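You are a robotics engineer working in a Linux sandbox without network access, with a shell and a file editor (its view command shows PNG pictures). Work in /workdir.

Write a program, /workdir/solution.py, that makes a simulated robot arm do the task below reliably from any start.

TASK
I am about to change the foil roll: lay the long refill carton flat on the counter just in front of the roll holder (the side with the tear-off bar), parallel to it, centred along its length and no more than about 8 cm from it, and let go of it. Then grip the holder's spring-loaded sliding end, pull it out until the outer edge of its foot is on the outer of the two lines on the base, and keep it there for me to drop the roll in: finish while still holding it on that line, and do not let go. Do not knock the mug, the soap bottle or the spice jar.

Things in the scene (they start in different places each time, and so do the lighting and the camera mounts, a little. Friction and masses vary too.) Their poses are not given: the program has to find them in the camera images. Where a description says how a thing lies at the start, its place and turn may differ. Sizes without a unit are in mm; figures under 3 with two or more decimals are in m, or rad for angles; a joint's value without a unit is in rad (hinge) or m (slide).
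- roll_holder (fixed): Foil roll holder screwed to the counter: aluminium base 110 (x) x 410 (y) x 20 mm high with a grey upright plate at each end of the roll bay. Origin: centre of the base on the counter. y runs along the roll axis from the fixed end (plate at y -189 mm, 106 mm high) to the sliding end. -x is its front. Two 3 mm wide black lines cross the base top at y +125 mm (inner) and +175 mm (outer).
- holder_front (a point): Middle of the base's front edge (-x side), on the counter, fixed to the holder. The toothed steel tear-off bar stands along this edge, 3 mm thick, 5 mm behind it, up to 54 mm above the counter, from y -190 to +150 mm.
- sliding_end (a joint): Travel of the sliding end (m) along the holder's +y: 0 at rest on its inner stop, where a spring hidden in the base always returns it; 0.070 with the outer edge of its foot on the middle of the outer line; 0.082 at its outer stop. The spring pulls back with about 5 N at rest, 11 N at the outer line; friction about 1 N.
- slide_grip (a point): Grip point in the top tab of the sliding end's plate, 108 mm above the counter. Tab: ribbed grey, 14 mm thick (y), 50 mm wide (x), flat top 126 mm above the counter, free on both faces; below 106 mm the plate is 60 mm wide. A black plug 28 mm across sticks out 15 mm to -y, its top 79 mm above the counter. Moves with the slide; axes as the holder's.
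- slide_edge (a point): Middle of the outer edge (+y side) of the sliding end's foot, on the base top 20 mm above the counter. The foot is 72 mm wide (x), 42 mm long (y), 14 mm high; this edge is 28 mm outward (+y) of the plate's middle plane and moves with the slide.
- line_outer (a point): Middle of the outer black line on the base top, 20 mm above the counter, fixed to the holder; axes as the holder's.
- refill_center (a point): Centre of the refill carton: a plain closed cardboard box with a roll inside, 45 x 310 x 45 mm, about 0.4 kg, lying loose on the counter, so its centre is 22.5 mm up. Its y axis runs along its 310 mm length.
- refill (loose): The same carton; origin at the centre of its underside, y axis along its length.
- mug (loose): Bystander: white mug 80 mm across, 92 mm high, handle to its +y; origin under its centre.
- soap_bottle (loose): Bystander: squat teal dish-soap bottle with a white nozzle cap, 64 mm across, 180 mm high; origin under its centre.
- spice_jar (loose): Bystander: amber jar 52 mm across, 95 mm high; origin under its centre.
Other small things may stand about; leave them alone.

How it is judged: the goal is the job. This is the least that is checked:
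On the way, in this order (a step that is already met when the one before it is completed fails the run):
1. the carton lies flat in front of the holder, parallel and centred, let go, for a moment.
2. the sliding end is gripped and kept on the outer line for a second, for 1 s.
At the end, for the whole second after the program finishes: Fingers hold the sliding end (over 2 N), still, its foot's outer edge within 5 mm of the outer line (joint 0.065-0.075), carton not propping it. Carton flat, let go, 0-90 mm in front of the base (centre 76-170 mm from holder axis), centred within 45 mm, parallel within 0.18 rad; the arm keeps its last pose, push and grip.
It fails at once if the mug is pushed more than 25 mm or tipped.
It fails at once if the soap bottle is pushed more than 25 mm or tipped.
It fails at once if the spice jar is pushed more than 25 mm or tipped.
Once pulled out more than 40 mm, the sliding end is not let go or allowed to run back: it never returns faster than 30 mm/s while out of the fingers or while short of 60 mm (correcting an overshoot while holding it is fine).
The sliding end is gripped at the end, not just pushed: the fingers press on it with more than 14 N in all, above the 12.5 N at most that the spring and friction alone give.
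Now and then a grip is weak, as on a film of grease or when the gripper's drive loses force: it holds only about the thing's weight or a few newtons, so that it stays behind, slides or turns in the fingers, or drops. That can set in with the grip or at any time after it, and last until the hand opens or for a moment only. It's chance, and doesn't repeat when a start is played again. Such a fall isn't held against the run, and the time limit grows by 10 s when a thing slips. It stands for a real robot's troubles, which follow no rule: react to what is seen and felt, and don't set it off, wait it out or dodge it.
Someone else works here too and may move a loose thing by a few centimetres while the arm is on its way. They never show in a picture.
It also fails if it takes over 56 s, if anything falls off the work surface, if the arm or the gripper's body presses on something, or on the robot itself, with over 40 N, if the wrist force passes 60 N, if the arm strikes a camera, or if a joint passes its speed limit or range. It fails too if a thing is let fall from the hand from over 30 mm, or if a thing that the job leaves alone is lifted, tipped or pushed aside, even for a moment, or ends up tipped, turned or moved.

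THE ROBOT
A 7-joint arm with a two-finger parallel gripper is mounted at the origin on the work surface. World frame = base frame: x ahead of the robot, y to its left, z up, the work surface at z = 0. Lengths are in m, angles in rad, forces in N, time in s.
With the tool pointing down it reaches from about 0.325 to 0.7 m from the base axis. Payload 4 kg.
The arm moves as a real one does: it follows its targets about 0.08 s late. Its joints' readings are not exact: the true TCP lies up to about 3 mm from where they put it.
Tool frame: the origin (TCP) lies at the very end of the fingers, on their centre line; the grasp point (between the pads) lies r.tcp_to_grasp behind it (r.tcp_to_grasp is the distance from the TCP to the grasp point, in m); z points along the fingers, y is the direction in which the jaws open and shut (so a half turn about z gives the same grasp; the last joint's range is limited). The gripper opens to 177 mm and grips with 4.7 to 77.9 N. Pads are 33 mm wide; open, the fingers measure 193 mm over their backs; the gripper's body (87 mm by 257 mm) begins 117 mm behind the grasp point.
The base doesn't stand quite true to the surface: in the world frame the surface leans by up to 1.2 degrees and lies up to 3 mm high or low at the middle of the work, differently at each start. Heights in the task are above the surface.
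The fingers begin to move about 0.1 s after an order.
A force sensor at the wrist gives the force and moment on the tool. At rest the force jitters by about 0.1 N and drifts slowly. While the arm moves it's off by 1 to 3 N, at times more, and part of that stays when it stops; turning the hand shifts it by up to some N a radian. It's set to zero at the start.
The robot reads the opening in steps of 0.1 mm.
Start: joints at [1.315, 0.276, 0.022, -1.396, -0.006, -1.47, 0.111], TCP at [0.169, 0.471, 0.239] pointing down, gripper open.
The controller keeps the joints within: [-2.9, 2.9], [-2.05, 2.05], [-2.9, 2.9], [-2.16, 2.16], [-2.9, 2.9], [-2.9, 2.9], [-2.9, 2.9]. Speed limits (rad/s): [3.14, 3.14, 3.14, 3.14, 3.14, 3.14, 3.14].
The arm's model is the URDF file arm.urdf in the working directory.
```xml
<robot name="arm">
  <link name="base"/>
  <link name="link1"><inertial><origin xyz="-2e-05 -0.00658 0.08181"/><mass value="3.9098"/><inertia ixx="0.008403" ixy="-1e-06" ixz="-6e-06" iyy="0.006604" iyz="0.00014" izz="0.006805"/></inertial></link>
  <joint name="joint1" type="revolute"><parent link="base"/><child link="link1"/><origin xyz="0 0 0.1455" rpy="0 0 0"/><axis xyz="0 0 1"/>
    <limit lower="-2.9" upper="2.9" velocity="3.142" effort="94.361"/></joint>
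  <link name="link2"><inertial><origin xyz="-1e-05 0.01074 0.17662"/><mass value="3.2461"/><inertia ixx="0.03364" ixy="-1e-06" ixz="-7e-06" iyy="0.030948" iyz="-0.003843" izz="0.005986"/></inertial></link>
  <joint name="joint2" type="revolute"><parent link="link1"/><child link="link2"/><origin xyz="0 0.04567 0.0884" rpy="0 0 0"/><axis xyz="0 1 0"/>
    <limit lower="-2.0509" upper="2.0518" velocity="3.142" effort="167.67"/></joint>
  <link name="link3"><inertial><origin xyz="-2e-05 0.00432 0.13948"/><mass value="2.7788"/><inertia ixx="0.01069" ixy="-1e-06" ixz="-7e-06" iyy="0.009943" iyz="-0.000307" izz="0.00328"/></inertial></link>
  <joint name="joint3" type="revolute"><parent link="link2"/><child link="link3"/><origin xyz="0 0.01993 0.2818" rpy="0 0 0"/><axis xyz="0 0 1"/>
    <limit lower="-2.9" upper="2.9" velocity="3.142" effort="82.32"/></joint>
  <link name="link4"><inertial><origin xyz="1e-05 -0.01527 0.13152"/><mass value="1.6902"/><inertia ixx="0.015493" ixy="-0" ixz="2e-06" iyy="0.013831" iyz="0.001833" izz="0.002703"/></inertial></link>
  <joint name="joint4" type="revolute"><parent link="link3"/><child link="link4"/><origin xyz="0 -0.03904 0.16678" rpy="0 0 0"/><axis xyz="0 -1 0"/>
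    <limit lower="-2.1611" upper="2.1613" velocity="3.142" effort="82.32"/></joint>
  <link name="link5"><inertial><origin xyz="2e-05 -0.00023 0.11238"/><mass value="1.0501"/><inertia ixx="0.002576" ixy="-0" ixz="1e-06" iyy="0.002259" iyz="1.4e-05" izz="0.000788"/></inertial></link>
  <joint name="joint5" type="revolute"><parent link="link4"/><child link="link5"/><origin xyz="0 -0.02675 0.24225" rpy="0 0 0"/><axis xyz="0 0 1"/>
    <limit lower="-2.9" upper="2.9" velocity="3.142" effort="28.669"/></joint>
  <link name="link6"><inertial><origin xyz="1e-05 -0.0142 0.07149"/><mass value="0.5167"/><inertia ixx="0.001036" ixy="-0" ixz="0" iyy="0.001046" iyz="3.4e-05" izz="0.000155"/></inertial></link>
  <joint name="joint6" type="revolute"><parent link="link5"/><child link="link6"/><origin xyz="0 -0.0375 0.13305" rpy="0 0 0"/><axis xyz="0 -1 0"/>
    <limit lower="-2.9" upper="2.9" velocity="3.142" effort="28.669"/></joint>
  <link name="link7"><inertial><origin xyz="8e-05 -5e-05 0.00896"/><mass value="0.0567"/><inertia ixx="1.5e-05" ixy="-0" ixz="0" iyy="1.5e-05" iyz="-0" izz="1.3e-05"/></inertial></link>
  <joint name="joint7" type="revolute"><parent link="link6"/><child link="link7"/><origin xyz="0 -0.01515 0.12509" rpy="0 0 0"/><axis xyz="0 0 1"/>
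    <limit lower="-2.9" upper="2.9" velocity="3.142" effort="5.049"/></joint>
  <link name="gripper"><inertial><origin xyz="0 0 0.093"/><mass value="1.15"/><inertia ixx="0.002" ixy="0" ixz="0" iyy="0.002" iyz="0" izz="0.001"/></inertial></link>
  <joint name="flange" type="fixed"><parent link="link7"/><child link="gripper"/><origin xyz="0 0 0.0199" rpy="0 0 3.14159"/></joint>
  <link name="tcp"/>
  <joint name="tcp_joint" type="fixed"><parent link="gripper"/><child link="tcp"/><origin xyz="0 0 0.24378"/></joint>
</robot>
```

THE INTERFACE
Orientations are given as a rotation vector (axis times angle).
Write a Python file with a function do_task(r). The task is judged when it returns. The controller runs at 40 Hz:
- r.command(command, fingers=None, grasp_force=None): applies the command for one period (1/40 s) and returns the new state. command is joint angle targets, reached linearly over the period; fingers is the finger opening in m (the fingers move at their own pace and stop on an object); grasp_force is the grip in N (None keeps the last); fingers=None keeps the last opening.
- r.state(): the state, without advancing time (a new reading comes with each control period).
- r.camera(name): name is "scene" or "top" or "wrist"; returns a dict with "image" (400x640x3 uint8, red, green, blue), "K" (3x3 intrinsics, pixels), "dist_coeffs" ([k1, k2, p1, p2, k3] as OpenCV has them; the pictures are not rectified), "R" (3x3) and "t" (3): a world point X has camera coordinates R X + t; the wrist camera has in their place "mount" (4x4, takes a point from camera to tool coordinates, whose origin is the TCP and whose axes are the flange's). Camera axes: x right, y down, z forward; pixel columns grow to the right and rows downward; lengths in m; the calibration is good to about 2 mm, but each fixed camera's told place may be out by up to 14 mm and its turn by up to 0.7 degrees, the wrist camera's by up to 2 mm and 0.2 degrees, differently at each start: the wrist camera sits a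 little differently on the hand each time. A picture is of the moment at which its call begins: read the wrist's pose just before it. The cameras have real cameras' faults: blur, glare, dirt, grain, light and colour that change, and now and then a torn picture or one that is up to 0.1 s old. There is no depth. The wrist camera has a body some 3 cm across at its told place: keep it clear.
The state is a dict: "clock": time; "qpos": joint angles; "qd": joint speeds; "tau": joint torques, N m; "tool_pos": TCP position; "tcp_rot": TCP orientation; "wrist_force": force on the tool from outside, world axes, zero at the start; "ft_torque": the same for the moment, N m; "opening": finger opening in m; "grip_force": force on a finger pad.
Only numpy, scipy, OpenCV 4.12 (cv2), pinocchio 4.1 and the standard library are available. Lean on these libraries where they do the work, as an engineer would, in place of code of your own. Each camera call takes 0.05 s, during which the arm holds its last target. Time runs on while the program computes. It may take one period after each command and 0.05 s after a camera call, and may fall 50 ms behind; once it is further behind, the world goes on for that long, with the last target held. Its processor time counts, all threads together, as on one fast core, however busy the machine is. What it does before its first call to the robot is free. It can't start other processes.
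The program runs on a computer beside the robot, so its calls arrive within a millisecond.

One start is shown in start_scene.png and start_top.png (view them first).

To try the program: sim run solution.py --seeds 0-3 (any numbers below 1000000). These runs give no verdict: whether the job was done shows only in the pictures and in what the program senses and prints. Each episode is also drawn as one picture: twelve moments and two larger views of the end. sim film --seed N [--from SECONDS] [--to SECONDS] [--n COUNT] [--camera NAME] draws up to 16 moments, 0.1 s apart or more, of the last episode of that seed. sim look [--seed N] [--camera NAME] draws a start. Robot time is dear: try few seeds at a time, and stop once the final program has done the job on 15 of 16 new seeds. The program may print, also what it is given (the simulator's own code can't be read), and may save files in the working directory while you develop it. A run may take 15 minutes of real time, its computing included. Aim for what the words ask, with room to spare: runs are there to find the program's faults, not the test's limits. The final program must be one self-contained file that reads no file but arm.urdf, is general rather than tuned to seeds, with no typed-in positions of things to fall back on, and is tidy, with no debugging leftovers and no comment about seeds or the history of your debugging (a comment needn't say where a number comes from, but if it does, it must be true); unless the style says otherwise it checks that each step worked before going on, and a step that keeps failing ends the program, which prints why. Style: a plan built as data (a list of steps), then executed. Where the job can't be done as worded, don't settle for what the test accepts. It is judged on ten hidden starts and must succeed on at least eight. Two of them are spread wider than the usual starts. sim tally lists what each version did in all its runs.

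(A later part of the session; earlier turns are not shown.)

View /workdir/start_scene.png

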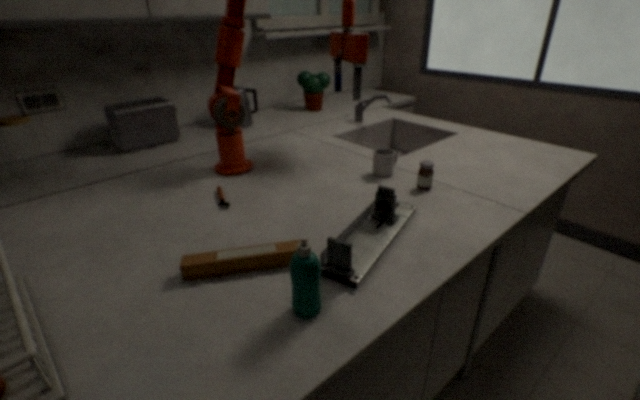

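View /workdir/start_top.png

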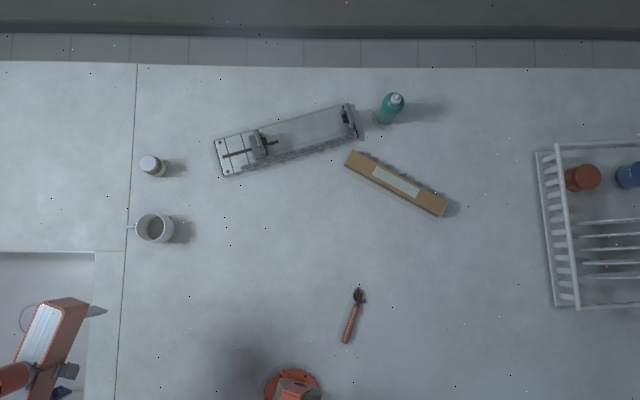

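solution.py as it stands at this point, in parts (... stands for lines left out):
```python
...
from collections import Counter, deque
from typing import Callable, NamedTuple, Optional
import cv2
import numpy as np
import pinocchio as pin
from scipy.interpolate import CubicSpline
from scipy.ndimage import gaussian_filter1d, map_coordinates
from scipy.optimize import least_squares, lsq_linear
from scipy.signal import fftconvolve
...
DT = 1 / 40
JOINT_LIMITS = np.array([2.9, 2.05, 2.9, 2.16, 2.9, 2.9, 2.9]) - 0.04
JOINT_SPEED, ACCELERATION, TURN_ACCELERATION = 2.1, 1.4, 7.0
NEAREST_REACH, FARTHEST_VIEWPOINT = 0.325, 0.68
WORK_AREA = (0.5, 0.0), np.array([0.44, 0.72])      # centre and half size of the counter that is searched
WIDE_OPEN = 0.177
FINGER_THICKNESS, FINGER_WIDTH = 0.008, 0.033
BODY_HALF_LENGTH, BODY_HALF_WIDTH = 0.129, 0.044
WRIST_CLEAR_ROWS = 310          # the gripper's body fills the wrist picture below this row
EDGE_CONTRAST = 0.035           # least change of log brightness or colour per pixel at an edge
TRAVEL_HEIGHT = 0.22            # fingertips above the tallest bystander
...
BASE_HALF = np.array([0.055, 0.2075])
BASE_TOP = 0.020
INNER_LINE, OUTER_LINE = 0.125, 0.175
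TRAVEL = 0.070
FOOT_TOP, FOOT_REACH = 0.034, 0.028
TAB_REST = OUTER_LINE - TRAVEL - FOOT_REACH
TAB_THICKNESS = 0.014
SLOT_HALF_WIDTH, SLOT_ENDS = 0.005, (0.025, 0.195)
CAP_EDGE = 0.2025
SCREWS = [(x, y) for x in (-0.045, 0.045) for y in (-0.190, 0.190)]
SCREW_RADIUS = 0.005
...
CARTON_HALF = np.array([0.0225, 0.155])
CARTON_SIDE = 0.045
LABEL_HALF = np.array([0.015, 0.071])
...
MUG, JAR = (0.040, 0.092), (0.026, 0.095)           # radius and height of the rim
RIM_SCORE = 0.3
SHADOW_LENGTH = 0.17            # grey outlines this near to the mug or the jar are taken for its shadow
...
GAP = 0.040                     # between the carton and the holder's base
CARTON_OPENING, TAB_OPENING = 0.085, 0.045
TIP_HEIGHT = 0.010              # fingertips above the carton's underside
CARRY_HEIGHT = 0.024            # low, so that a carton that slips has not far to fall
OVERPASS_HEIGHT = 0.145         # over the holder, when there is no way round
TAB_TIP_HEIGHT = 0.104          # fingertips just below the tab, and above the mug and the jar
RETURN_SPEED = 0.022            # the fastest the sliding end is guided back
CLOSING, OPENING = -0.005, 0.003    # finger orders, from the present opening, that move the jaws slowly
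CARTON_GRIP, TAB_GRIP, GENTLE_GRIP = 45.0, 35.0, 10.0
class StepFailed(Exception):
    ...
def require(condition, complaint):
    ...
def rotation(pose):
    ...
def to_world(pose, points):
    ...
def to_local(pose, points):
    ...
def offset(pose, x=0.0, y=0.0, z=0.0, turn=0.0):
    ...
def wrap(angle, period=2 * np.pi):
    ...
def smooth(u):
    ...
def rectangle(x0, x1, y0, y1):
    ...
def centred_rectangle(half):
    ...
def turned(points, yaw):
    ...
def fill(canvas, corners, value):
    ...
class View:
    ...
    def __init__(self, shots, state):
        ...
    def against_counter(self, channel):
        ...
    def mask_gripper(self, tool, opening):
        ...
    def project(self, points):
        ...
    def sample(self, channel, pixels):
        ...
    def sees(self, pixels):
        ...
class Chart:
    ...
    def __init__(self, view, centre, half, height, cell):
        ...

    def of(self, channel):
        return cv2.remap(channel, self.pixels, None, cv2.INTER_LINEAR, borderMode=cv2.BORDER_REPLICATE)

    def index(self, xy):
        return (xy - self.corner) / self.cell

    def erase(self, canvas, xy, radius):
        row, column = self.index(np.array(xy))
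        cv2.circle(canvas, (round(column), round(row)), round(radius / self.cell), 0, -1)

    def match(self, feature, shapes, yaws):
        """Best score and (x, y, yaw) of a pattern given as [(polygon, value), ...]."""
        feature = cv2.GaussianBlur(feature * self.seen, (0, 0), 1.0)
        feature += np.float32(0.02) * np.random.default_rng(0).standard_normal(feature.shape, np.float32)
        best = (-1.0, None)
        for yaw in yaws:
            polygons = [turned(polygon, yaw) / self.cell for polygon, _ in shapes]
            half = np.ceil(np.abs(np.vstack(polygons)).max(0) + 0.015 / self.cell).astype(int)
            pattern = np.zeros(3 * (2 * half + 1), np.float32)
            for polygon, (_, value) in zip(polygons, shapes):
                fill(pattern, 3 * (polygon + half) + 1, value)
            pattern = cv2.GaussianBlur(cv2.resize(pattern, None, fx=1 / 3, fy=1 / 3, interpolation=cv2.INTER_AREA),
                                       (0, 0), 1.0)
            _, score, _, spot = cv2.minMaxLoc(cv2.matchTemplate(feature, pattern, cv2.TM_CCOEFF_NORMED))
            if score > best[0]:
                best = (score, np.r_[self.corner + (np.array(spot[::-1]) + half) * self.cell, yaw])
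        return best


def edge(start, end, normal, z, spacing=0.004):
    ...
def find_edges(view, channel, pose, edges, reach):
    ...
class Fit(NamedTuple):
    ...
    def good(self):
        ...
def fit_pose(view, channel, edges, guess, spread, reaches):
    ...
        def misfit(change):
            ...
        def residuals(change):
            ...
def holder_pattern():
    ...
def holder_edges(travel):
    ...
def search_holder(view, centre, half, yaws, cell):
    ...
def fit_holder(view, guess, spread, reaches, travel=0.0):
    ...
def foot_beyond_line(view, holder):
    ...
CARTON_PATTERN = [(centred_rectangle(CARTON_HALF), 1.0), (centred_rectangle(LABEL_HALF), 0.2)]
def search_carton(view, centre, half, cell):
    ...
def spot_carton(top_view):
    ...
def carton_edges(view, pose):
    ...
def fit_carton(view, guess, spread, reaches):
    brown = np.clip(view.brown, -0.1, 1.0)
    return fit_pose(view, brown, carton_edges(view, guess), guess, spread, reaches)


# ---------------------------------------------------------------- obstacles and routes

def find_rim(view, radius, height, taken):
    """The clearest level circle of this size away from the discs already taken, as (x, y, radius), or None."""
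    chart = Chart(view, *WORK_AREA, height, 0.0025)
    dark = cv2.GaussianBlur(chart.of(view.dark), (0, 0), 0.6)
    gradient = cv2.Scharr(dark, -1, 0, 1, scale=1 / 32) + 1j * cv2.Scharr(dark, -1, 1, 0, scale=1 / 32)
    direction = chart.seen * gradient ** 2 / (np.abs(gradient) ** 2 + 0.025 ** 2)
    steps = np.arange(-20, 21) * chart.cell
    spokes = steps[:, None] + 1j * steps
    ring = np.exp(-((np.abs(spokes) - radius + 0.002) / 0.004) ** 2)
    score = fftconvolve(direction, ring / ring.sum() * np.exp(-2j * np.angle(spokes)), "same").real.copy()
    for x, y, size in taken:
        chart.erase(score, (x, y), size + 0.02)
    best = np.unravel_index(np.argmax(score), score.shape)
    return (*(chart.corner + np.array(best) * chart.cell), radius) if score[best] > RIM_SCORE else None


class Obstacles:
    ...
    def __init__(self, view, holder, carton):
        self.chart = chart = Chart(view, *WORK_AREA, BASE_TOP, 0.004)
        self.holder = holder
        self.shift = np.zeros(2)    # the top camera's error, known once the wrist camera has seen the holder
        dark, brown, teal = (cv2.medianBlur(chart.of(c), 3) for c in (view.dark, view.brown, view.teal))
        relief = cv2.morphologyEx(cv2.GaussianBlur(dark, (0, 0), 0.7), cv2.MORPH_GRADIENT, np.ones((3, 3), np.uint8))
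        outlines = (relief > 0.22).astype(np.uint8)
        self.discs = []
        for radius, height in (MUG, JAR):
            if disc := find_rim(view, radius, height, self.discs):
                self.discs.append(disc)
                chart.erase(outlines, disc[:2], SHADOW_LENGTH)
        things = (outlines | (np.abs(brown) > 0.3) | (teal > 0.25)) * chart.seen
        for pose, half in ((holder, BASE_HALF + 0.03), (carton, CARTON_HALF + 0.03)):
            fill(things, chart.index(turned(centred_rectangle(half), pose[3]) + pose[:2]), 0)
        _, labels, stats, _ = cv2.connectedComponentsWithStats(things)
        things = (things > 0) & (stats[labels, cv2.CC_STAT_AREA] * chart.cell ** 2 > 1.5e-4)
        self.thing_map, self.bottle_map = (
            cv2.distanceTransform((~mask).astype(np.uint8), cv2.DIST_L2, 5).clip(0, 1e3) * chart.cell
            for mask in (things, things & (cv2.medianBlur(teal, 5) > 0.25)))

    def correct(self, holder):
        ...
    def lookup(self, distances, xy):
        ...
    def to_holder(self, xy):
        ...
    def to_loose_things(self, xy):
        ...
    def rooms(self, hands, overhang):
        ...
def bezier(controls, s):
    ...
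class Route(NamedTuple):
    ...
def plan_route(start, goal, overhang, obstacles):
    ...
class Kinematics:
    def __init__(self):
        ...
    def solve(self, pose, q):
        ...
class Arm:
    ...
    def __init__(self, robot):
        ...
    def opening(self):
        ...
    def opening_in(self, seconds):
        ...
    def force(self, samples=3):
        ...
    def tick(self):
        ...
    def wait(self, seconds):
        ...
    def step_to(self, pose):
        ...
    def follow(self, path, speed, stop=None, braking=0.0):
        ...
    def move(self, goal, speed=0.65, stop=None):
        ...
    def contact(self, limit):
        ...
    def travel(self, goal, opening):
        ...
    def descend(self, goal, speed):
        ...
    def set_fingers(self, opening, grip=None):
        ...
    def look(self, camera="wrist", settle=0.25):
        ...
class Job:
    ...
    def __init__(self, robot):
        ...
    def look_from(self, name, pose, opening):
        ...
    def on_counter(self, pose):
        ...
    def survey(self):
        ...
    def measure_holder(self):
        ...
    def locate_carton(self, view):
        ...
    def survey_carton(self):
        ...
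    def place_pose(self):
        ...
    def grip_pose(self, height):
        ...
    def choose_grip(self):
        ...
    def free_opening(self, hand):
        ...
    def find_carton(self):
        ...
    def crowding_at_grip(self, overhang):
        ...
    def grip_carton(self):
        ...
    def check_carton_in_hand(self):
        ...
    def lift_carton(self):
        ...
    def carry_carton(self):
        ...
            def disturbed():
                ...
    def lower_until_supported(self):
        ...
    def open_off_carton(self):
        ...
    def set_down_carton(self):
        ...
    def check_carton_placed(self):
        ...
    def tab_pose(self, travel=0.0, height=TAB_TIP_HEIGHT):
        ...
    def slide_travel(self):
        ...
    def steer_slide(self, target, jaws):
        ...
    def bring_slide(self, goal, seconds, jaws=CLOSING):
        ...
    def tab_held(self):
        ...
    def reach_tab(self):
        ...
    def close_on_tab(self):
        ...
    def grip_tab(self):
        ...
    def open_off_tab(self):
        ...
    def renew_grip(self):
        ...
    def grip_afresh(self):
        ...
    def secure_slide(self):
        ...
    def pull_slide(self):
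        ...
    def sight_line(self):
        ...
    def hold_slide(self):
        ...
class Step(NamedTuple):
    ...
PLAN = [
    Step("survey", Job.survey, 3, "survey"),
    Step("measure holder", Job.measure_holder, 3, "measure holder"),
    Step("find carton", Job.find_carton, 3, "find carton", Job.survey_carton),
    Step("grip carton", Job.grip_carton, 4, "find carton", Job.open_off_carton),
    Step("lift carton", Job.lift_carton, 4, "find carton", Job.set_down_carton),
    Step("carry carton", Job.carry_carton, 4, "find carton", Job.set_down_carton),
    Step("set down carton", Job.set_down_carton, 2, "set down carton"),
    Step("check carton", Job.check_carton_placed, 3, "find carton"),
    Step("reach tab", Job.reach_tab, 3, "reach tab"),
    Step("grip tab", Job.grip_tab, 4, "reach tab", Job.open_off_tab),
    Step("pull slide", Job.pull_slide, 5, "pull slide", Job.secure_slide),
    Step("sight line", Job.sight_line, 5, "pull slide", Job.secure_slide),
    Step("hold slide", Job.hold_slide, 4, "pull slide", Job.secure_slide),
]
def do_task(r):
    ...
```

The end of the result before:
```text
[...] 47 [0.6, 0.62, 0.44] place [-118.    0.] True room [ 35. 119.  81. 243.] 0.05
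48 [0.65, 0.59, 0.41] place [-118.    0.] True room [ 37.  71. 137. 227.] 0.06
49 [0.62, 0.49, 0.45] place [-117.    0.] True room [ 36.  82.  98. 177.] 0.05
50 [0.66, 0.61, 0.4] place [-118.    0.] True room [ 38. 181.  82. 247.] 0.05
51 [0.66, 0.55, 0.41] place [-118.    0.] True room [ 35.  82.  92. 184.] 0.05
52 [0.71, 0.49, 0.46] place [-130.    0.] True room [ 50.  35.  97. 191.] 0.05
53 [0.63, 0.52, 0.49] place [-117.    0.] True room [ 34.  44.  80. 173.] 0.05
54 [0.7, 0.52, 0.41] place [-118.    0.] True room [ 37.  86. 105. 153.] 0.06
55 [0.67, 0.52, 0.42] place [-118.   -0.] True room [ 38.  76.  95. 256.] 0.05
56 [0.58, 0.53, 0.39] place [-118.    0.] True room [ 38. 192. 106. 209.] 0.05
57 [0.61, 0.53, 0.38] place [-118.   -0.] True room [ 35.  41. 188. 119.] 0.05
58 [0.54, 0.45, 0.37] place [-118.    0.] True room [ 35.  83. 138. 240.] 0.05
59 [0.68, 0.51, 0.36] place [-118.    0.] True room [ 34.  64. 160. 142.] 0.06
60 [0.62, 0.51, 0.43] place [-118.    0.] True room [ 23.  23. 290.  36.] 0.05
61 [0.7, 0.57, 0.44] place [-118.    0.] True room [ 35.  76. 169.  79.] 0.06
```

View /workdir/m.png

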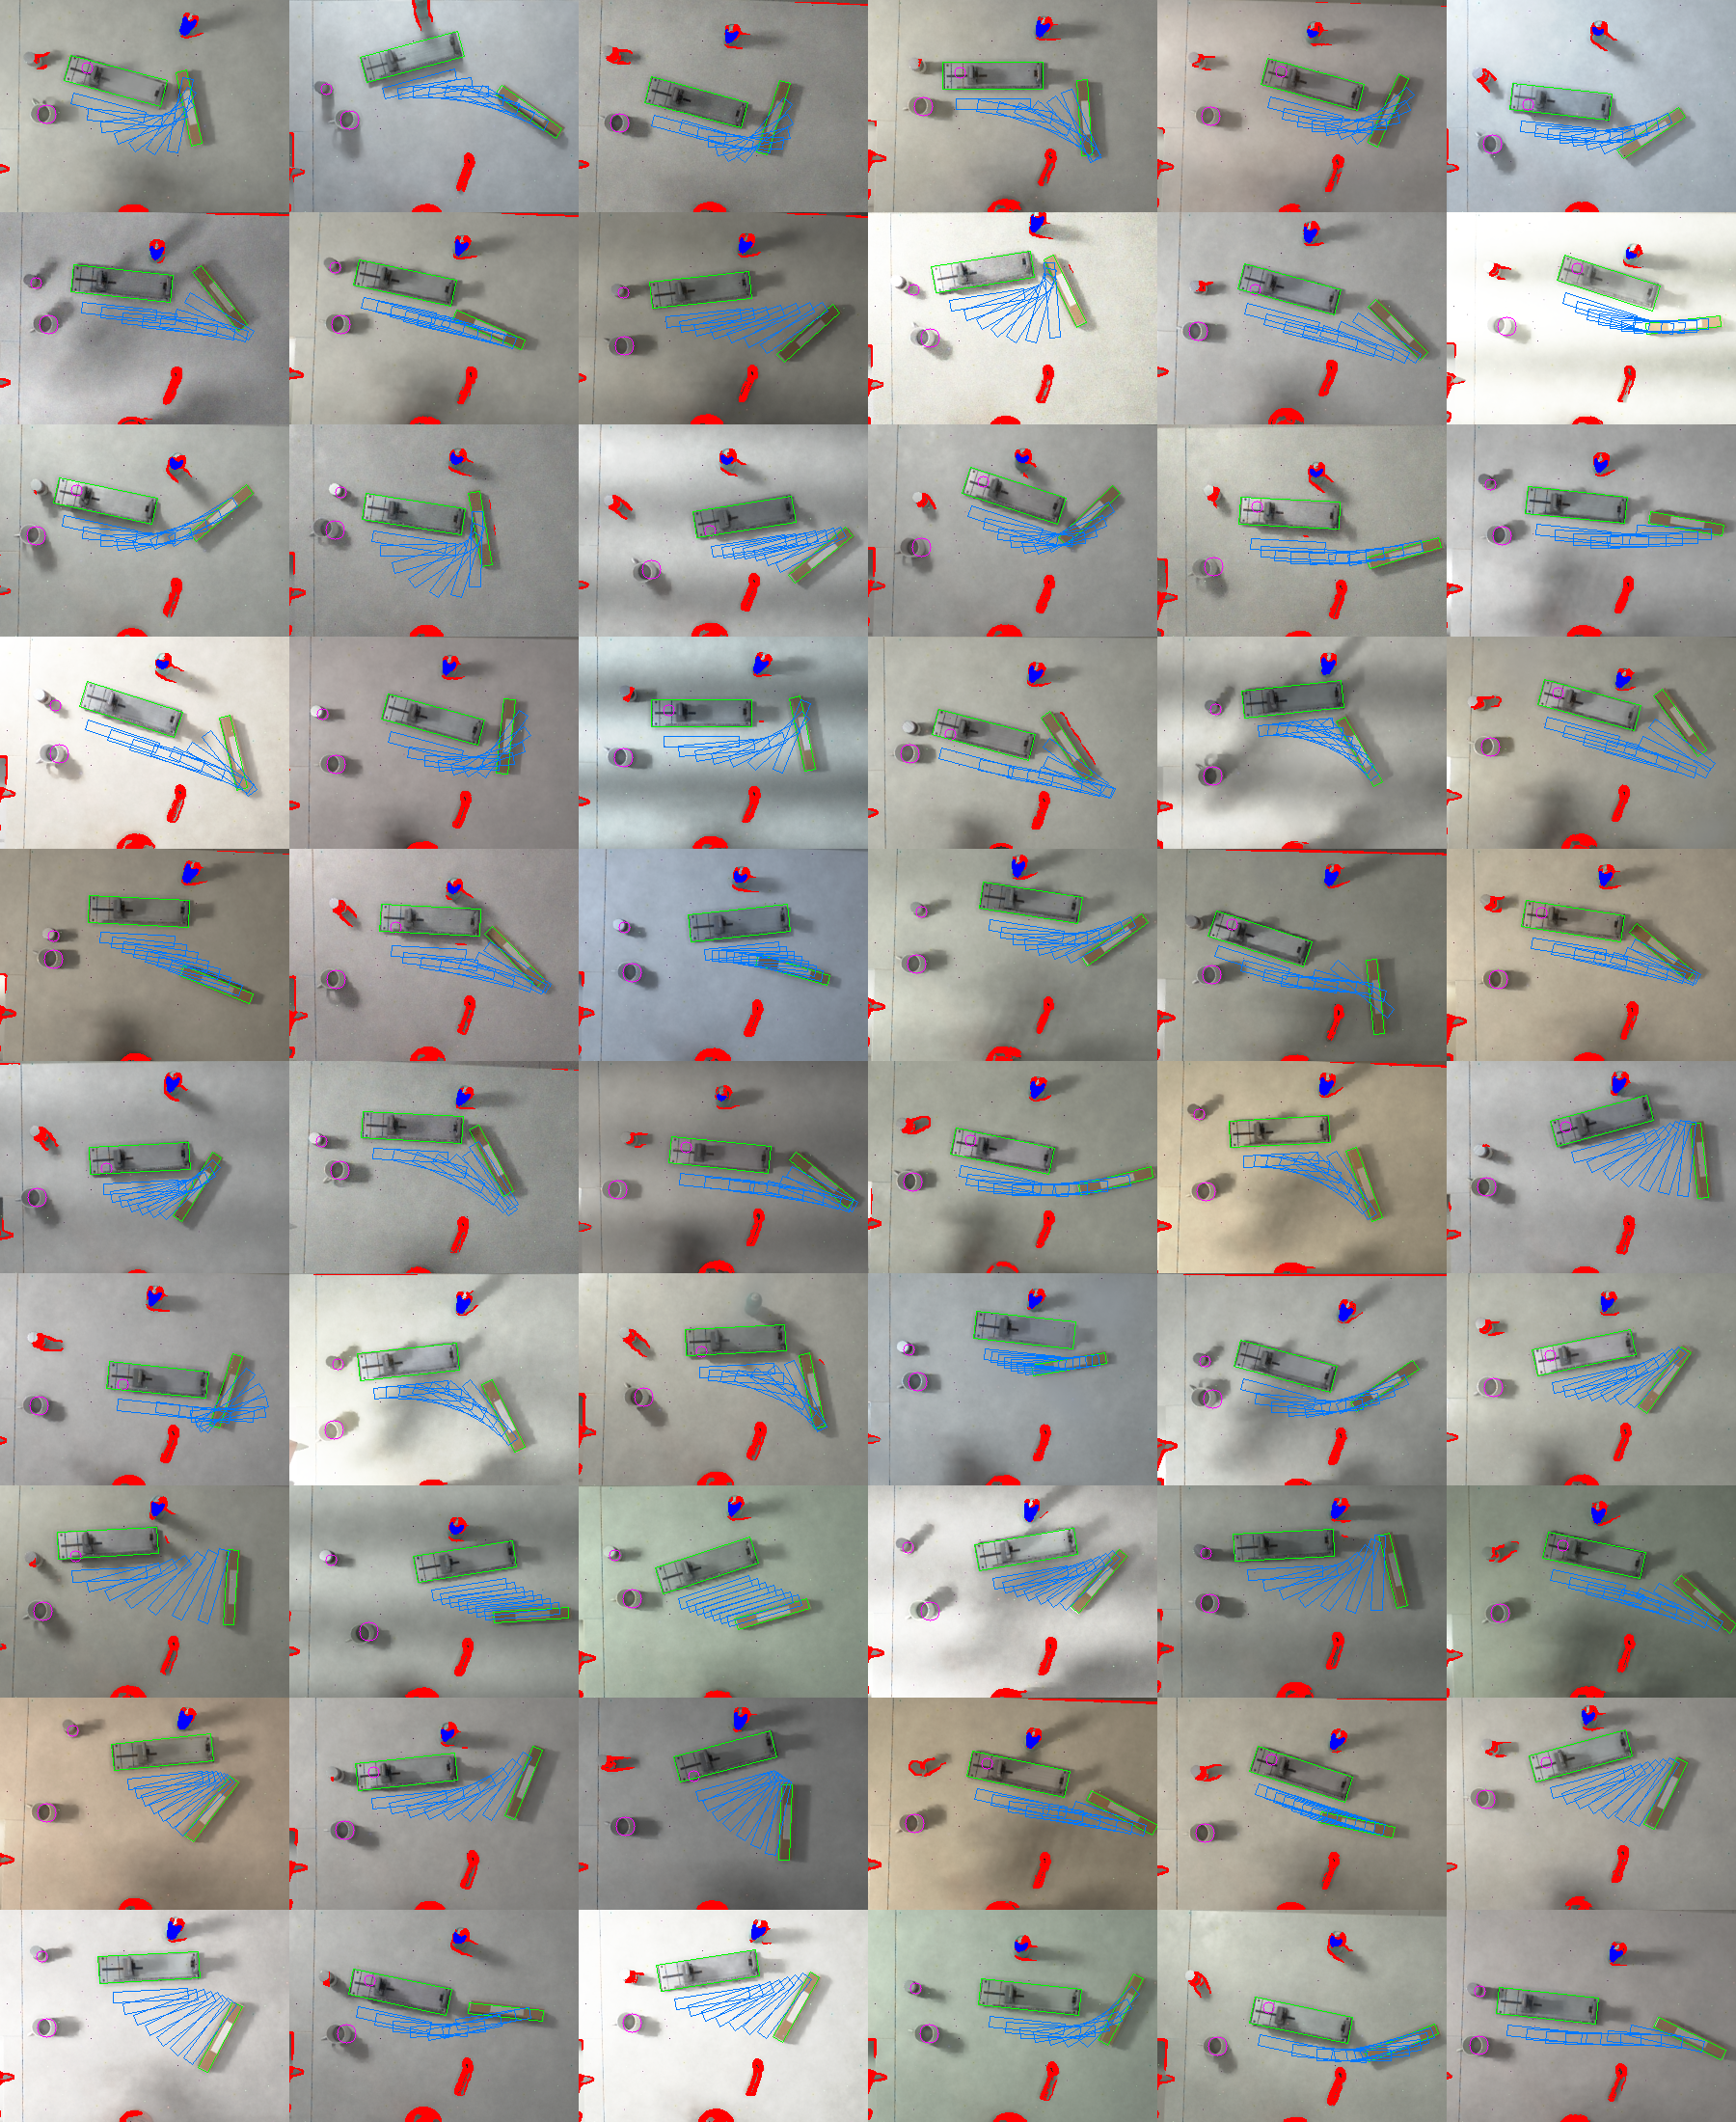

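```bash
cd /workdir; python3 - <<'E'
s=open('solution.py').read()
def rep(a,b):
    global s
    assert s.count(a)==1,a
    s=s.replace(a,b)
rep('''def find_rim(view, radius, height, taken):
    """The clearest level circle of this size away from the discs already taken, as (x, y, radius), or None."""''','''def find_rim(view, radius, height, holder, taken):
    """The clearest level circle of this size off the holder and the discs taken, as (x, y, radius), or None."""''')
rep("    for x, y, size in taken:\n","    chart.erase_box(score, holder, BASE_HALF + 0.02)\n    for x, y, size in taken:\n")
rep("find_rim(view, radius, height, self.discs)","find_rim(view, radius, height, holder, self.discs)")
rep('''        things = (outlines | (np.abs(brown) > 0.3) | (teal > 0.25)) * chart.seen
        for pose, half in ((holder, BASE_HALF + 0.03), (carton, CARTON_HALF + 0.03)):
            fill(things, chart.index(turned(centred_rectangle(half), pose[3]) + pose[:2]), 0)
''','''        colours = ((np.abs(brown) > 0.3) | (teal > 0.25)).astype(np.uint8)
        for pose, half in ((holder, BASE_HALF), (carton, CARTON_HALF)):
            chart.erase_box(outlines, pose, half + 0.055)
            chart.erase_box(colours, pose, half + 0.022)
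        things = (outlines | colours) * chart.seen
''')
s=s.replace("chart.erase(","chart.erase_disc(").replace("def erase(","def erase_disc(")
rep("    def match(self, feature","""    def erase_box(self, canvas, pose, half):
        fill(canvas, self.index(turned(centred_rectangle(half), pose[3]) + pose[:2]), 0)

    def match(self, feature""")
open('solution.py','w').write(s)
E
sed -i 's/c2.erase(/c2.erase_disc(/' dev/t2.py; python3 dev/t2.py | cut -c1-90 | awk '{printf "%s | ",$0; if(NR%2==0)print ""}'
```

View /workdir/m.png

```text
1 [0.64, 0.48, 0.42] place [-118.   -0.] True room [ 34.  69. 258.  97.] 0.06 | 2 [0.64, 0.65, 0.39] place [-118.   -0.] True room [  38.  122. 3956.  242.] 0.06 | 
3 [0.66, 0.49, 0.39] place [-118.   -0.] True room [ 30.  84. 236.  41.] 0.06 | 4 [0.59, 0.42, 0.44] place [-118.    0.] True room [ 38.  60. 174. 138.] 0.07 | 
5 [0.59, 0.48, 0.44] place [-118.    0.] True room [ 35.  61. 160. 128.] 0.07 | 6 [0.59, 0.46, 0.47] place [-118.    0.] True room [ 35.  83. 264.  52.] 0.06 | 
7 [0.63, 0.65, 0.51] place [-118.   -0.] True room [ 36. 100.  89. 171.] 0.06 | 8 [0.68, 0.63, 0.42] place [-117.    0.] True room [ 21.  69. 137. 147.] 0.06 | 
9 [0.65, 0.52, 0.42] place [-118.   -0.] True room [ 38.  59. 140. 163.] 0.06 | 10 [0.57, 0.45, 0.44] place [-118.    0.] True room [ 37.  64. 186. 235.] 0.06 | 
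11 [0.64, 0.48, 0.51] place [-118.    0.] True room [ 37.  74. 176. 135.] 0.06 | 12 [0.41, 0.41, 0.33] place [-118.   -0.] True room [ 38. 136.  89. 193.] 0.06 | 
14 [0.64, 0.49, 0.41] place [-117.    0.] True room [ 36.  70.  90. 136.] 0.08 | 15 [0.55, 0.68, 0.44] place [-118.   -0.] True room [ 24.  54. 224.  81.] 0.05 | 
16 [0.61, 0.47, 0.5] place [-118.   -0.] True room [ 38.  60. 194. 138.] 0.06 | 17 [0.61, 0.54, 0.42] place [-118.    0.] True room [ 38.  90. 110. 163.] 0.06 | 
18 [0.51, 0.46, 0.48] place [-118.   -0.] True room [ 35.  68. 124. 124.] 0.06 | 19 [0.65, 0.6, 0.46] place [-118.    0.] True room [ 35.  90. 118. 146.] 0.06 | 
20 [0.61, 0.49, 0.38] place [-118.    0.] True room [ 38.  69. 167. 139.] 0.06 | 21 [0.64, 0.65, 0.46] place [-118.    0.] True room [ 38.  59. 159. 115.] 0.07 | 
22 [0.64, 0.49, 0.47] place [-118.    0.] True room [ 34.  59. 161. 157.] 0.06 | 23 [0.7, 0.5, 0.48] place [-118.   -0.] True room [ 25.  48. 217.  56.] 0.06 | 
24 [0.69, 0.61, 0.47] place [-118.    0.] True room [ 34. 156.  97. 198.] 0.06 | 25 [0.64, 0.49, 0.42] place [-118.    0.] True room [ 35. 107.  78. 173.] 0.07 | 
26 [0.63, 0.55, 0.49] place [-118.   -0.] True room [ 38. 152. 155. 169.] 0.06 | 27 [0.62, 0.46, 0.45] place [-118.   -0.] True room [ 17. 104.  99. 176.] 0.06 | 
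28 [0.61, 0.52, 0.53] place [-118.    0.] True room [ 38. 131. 136. 198.] 0.06 | 29 [0.59, 0.53, 0.43] place [-118.   -0.] True room [ 35. 156.  82. 270.] 0.06 | 
30 [0.56, 0.41, 0.45] place [-104.    0.] True room [ 24.  34. 256.  62.] 0.07 | 31 [0.67, 0.49, 0.45] place [-118.   -0.] True room [ 27. 115. 141. 159.] 0.06 | 
32 [0.61, 0.51, 0.51] place [-118.    0.] True room [ 36. 213. 264.  77.] 0.06 | 33 [0.65, 0.58, 0.41] place [-118.   -0.] True room [ 28.  91. 113. 155.] 0.06 | 
34 [0.63, 0.43, 0.44] place [-118.    0.] True room [ 33.  56. 189. 107.] 0.06 | 35 [0.71, 0.46, 0.47] place [-118.    0.] True room [ 38.  61. 215.  91.] 0.07 | 
36 [0.63, 0.62, 0.47] place [-118.    0.] True room [ 35. 141. 161. 144.] 0.07 | 37 [0.72, 0.47, 0.46] place [-118.    0.] True room [ 35. 108.  90. 263.] 0.07 | 
38 [0.68, 0.51, 0.43] place [-118.    0.] True room [ 33.  34. 274.  62.] 0.06 | 39 [0.56, 0.57, 0.48] place [-118.   -0.] True room [ 37. 153. 209.  95.] 0.06 | 
40 [0.62, 0.47, 0.52] place [-118.    0.] True room [  34.  123. 3956.  205.] 0.07 | 41 [0.61, 0.66, 0.45] place [-118.   -0.] True room [ 35. 185.  59. 263.] 0.05 | 
42 [0.62, 0.69, 0.48] place [-118.    0.] True room [ 33.  60. 162.  65.] 0.06 | 43 [0.67, 0.49, 0.45] place [-118.    0.] True room [ 38.  60. 140. 169.] 0.05 | 
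44 [0.69, 0.49, 0.48] place [-118.    0.] True room [ 34.  70. 128. 232.] 0.06 | 45 [0.67, 0.61, 0.47] place [-118.   -0.] True room [ 38.  92.  87. 214.] 0.06 | 
46 [0.62, 0.54, 0.4] place [-118.   -0.] True room [ 38. 145. 186. 141.] 0.06 | 47 [0.6, 0.62, 0.44] place [-118.    0.] True room [ 35. 119.  81. 243.] 0.06 | 
48 [0.65, 0.59, 0.41] place [-118.    0.] True room [ 36.  76. 139. 227.] 0.05 | 49 [0.62, 0.44, 0.45] place [-117.    0.] True room [ 36. 111.  98. 177.] 0.06 | 
50 [0.66, 0.61, 0.4] place [-118.    0.] True room [ 38. 179.  82. 247.] 0.06 | 51 [0.66, 0.48, 0.41] place [-118.    0.] True room [ 35.  95.  92. 184.] 0.06 | 
52 [0.71, 0.4, 0.46] place [-118.    0.] True room [ 38. 187.  86. 191.] 0.05 | 53 [0.63, 0.52, 0.49] place [-117.    0.] True room [ 34. 132.  80. 173.] 0.05 | 
54 [0.7, 0.51, 0.41] place [-118.    0.] True room [ 37. 106. 105. 153.] 0.06 | 55 [0.67, 0.48, 0.42] place [-118.   -0.] True room [ 38.  83.  95. 256.] 0.06 | 
56 [0.58, 0.53, 0.39] place [-118.    0.] True room [ 38. 204. 106. 209.] 0.05 | 57 [0.61, 0.47, 0.38] place [-118.   -0.] True room [ 35.  41. 188. 119.] 0.05 | 
58 [0.54, 0.45, 0.37] place [-118.    0.] True room [ 35.  83. 138. 240.] 0.06 | 59 [0.68, 0.51, 0.36] place [-118.    0.] True room [ 34.  64. 160. 142.] 0.07 | 
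60 [0.62, 0.46, 0.43] place [-118.    0.] True room [ 23.  23. 290.  36.] 0.06 | 61 [0.7, 0.57, 0.44] place [-118.    0.] True room [ 35.  76. 169.  79.] 0.06 |
```

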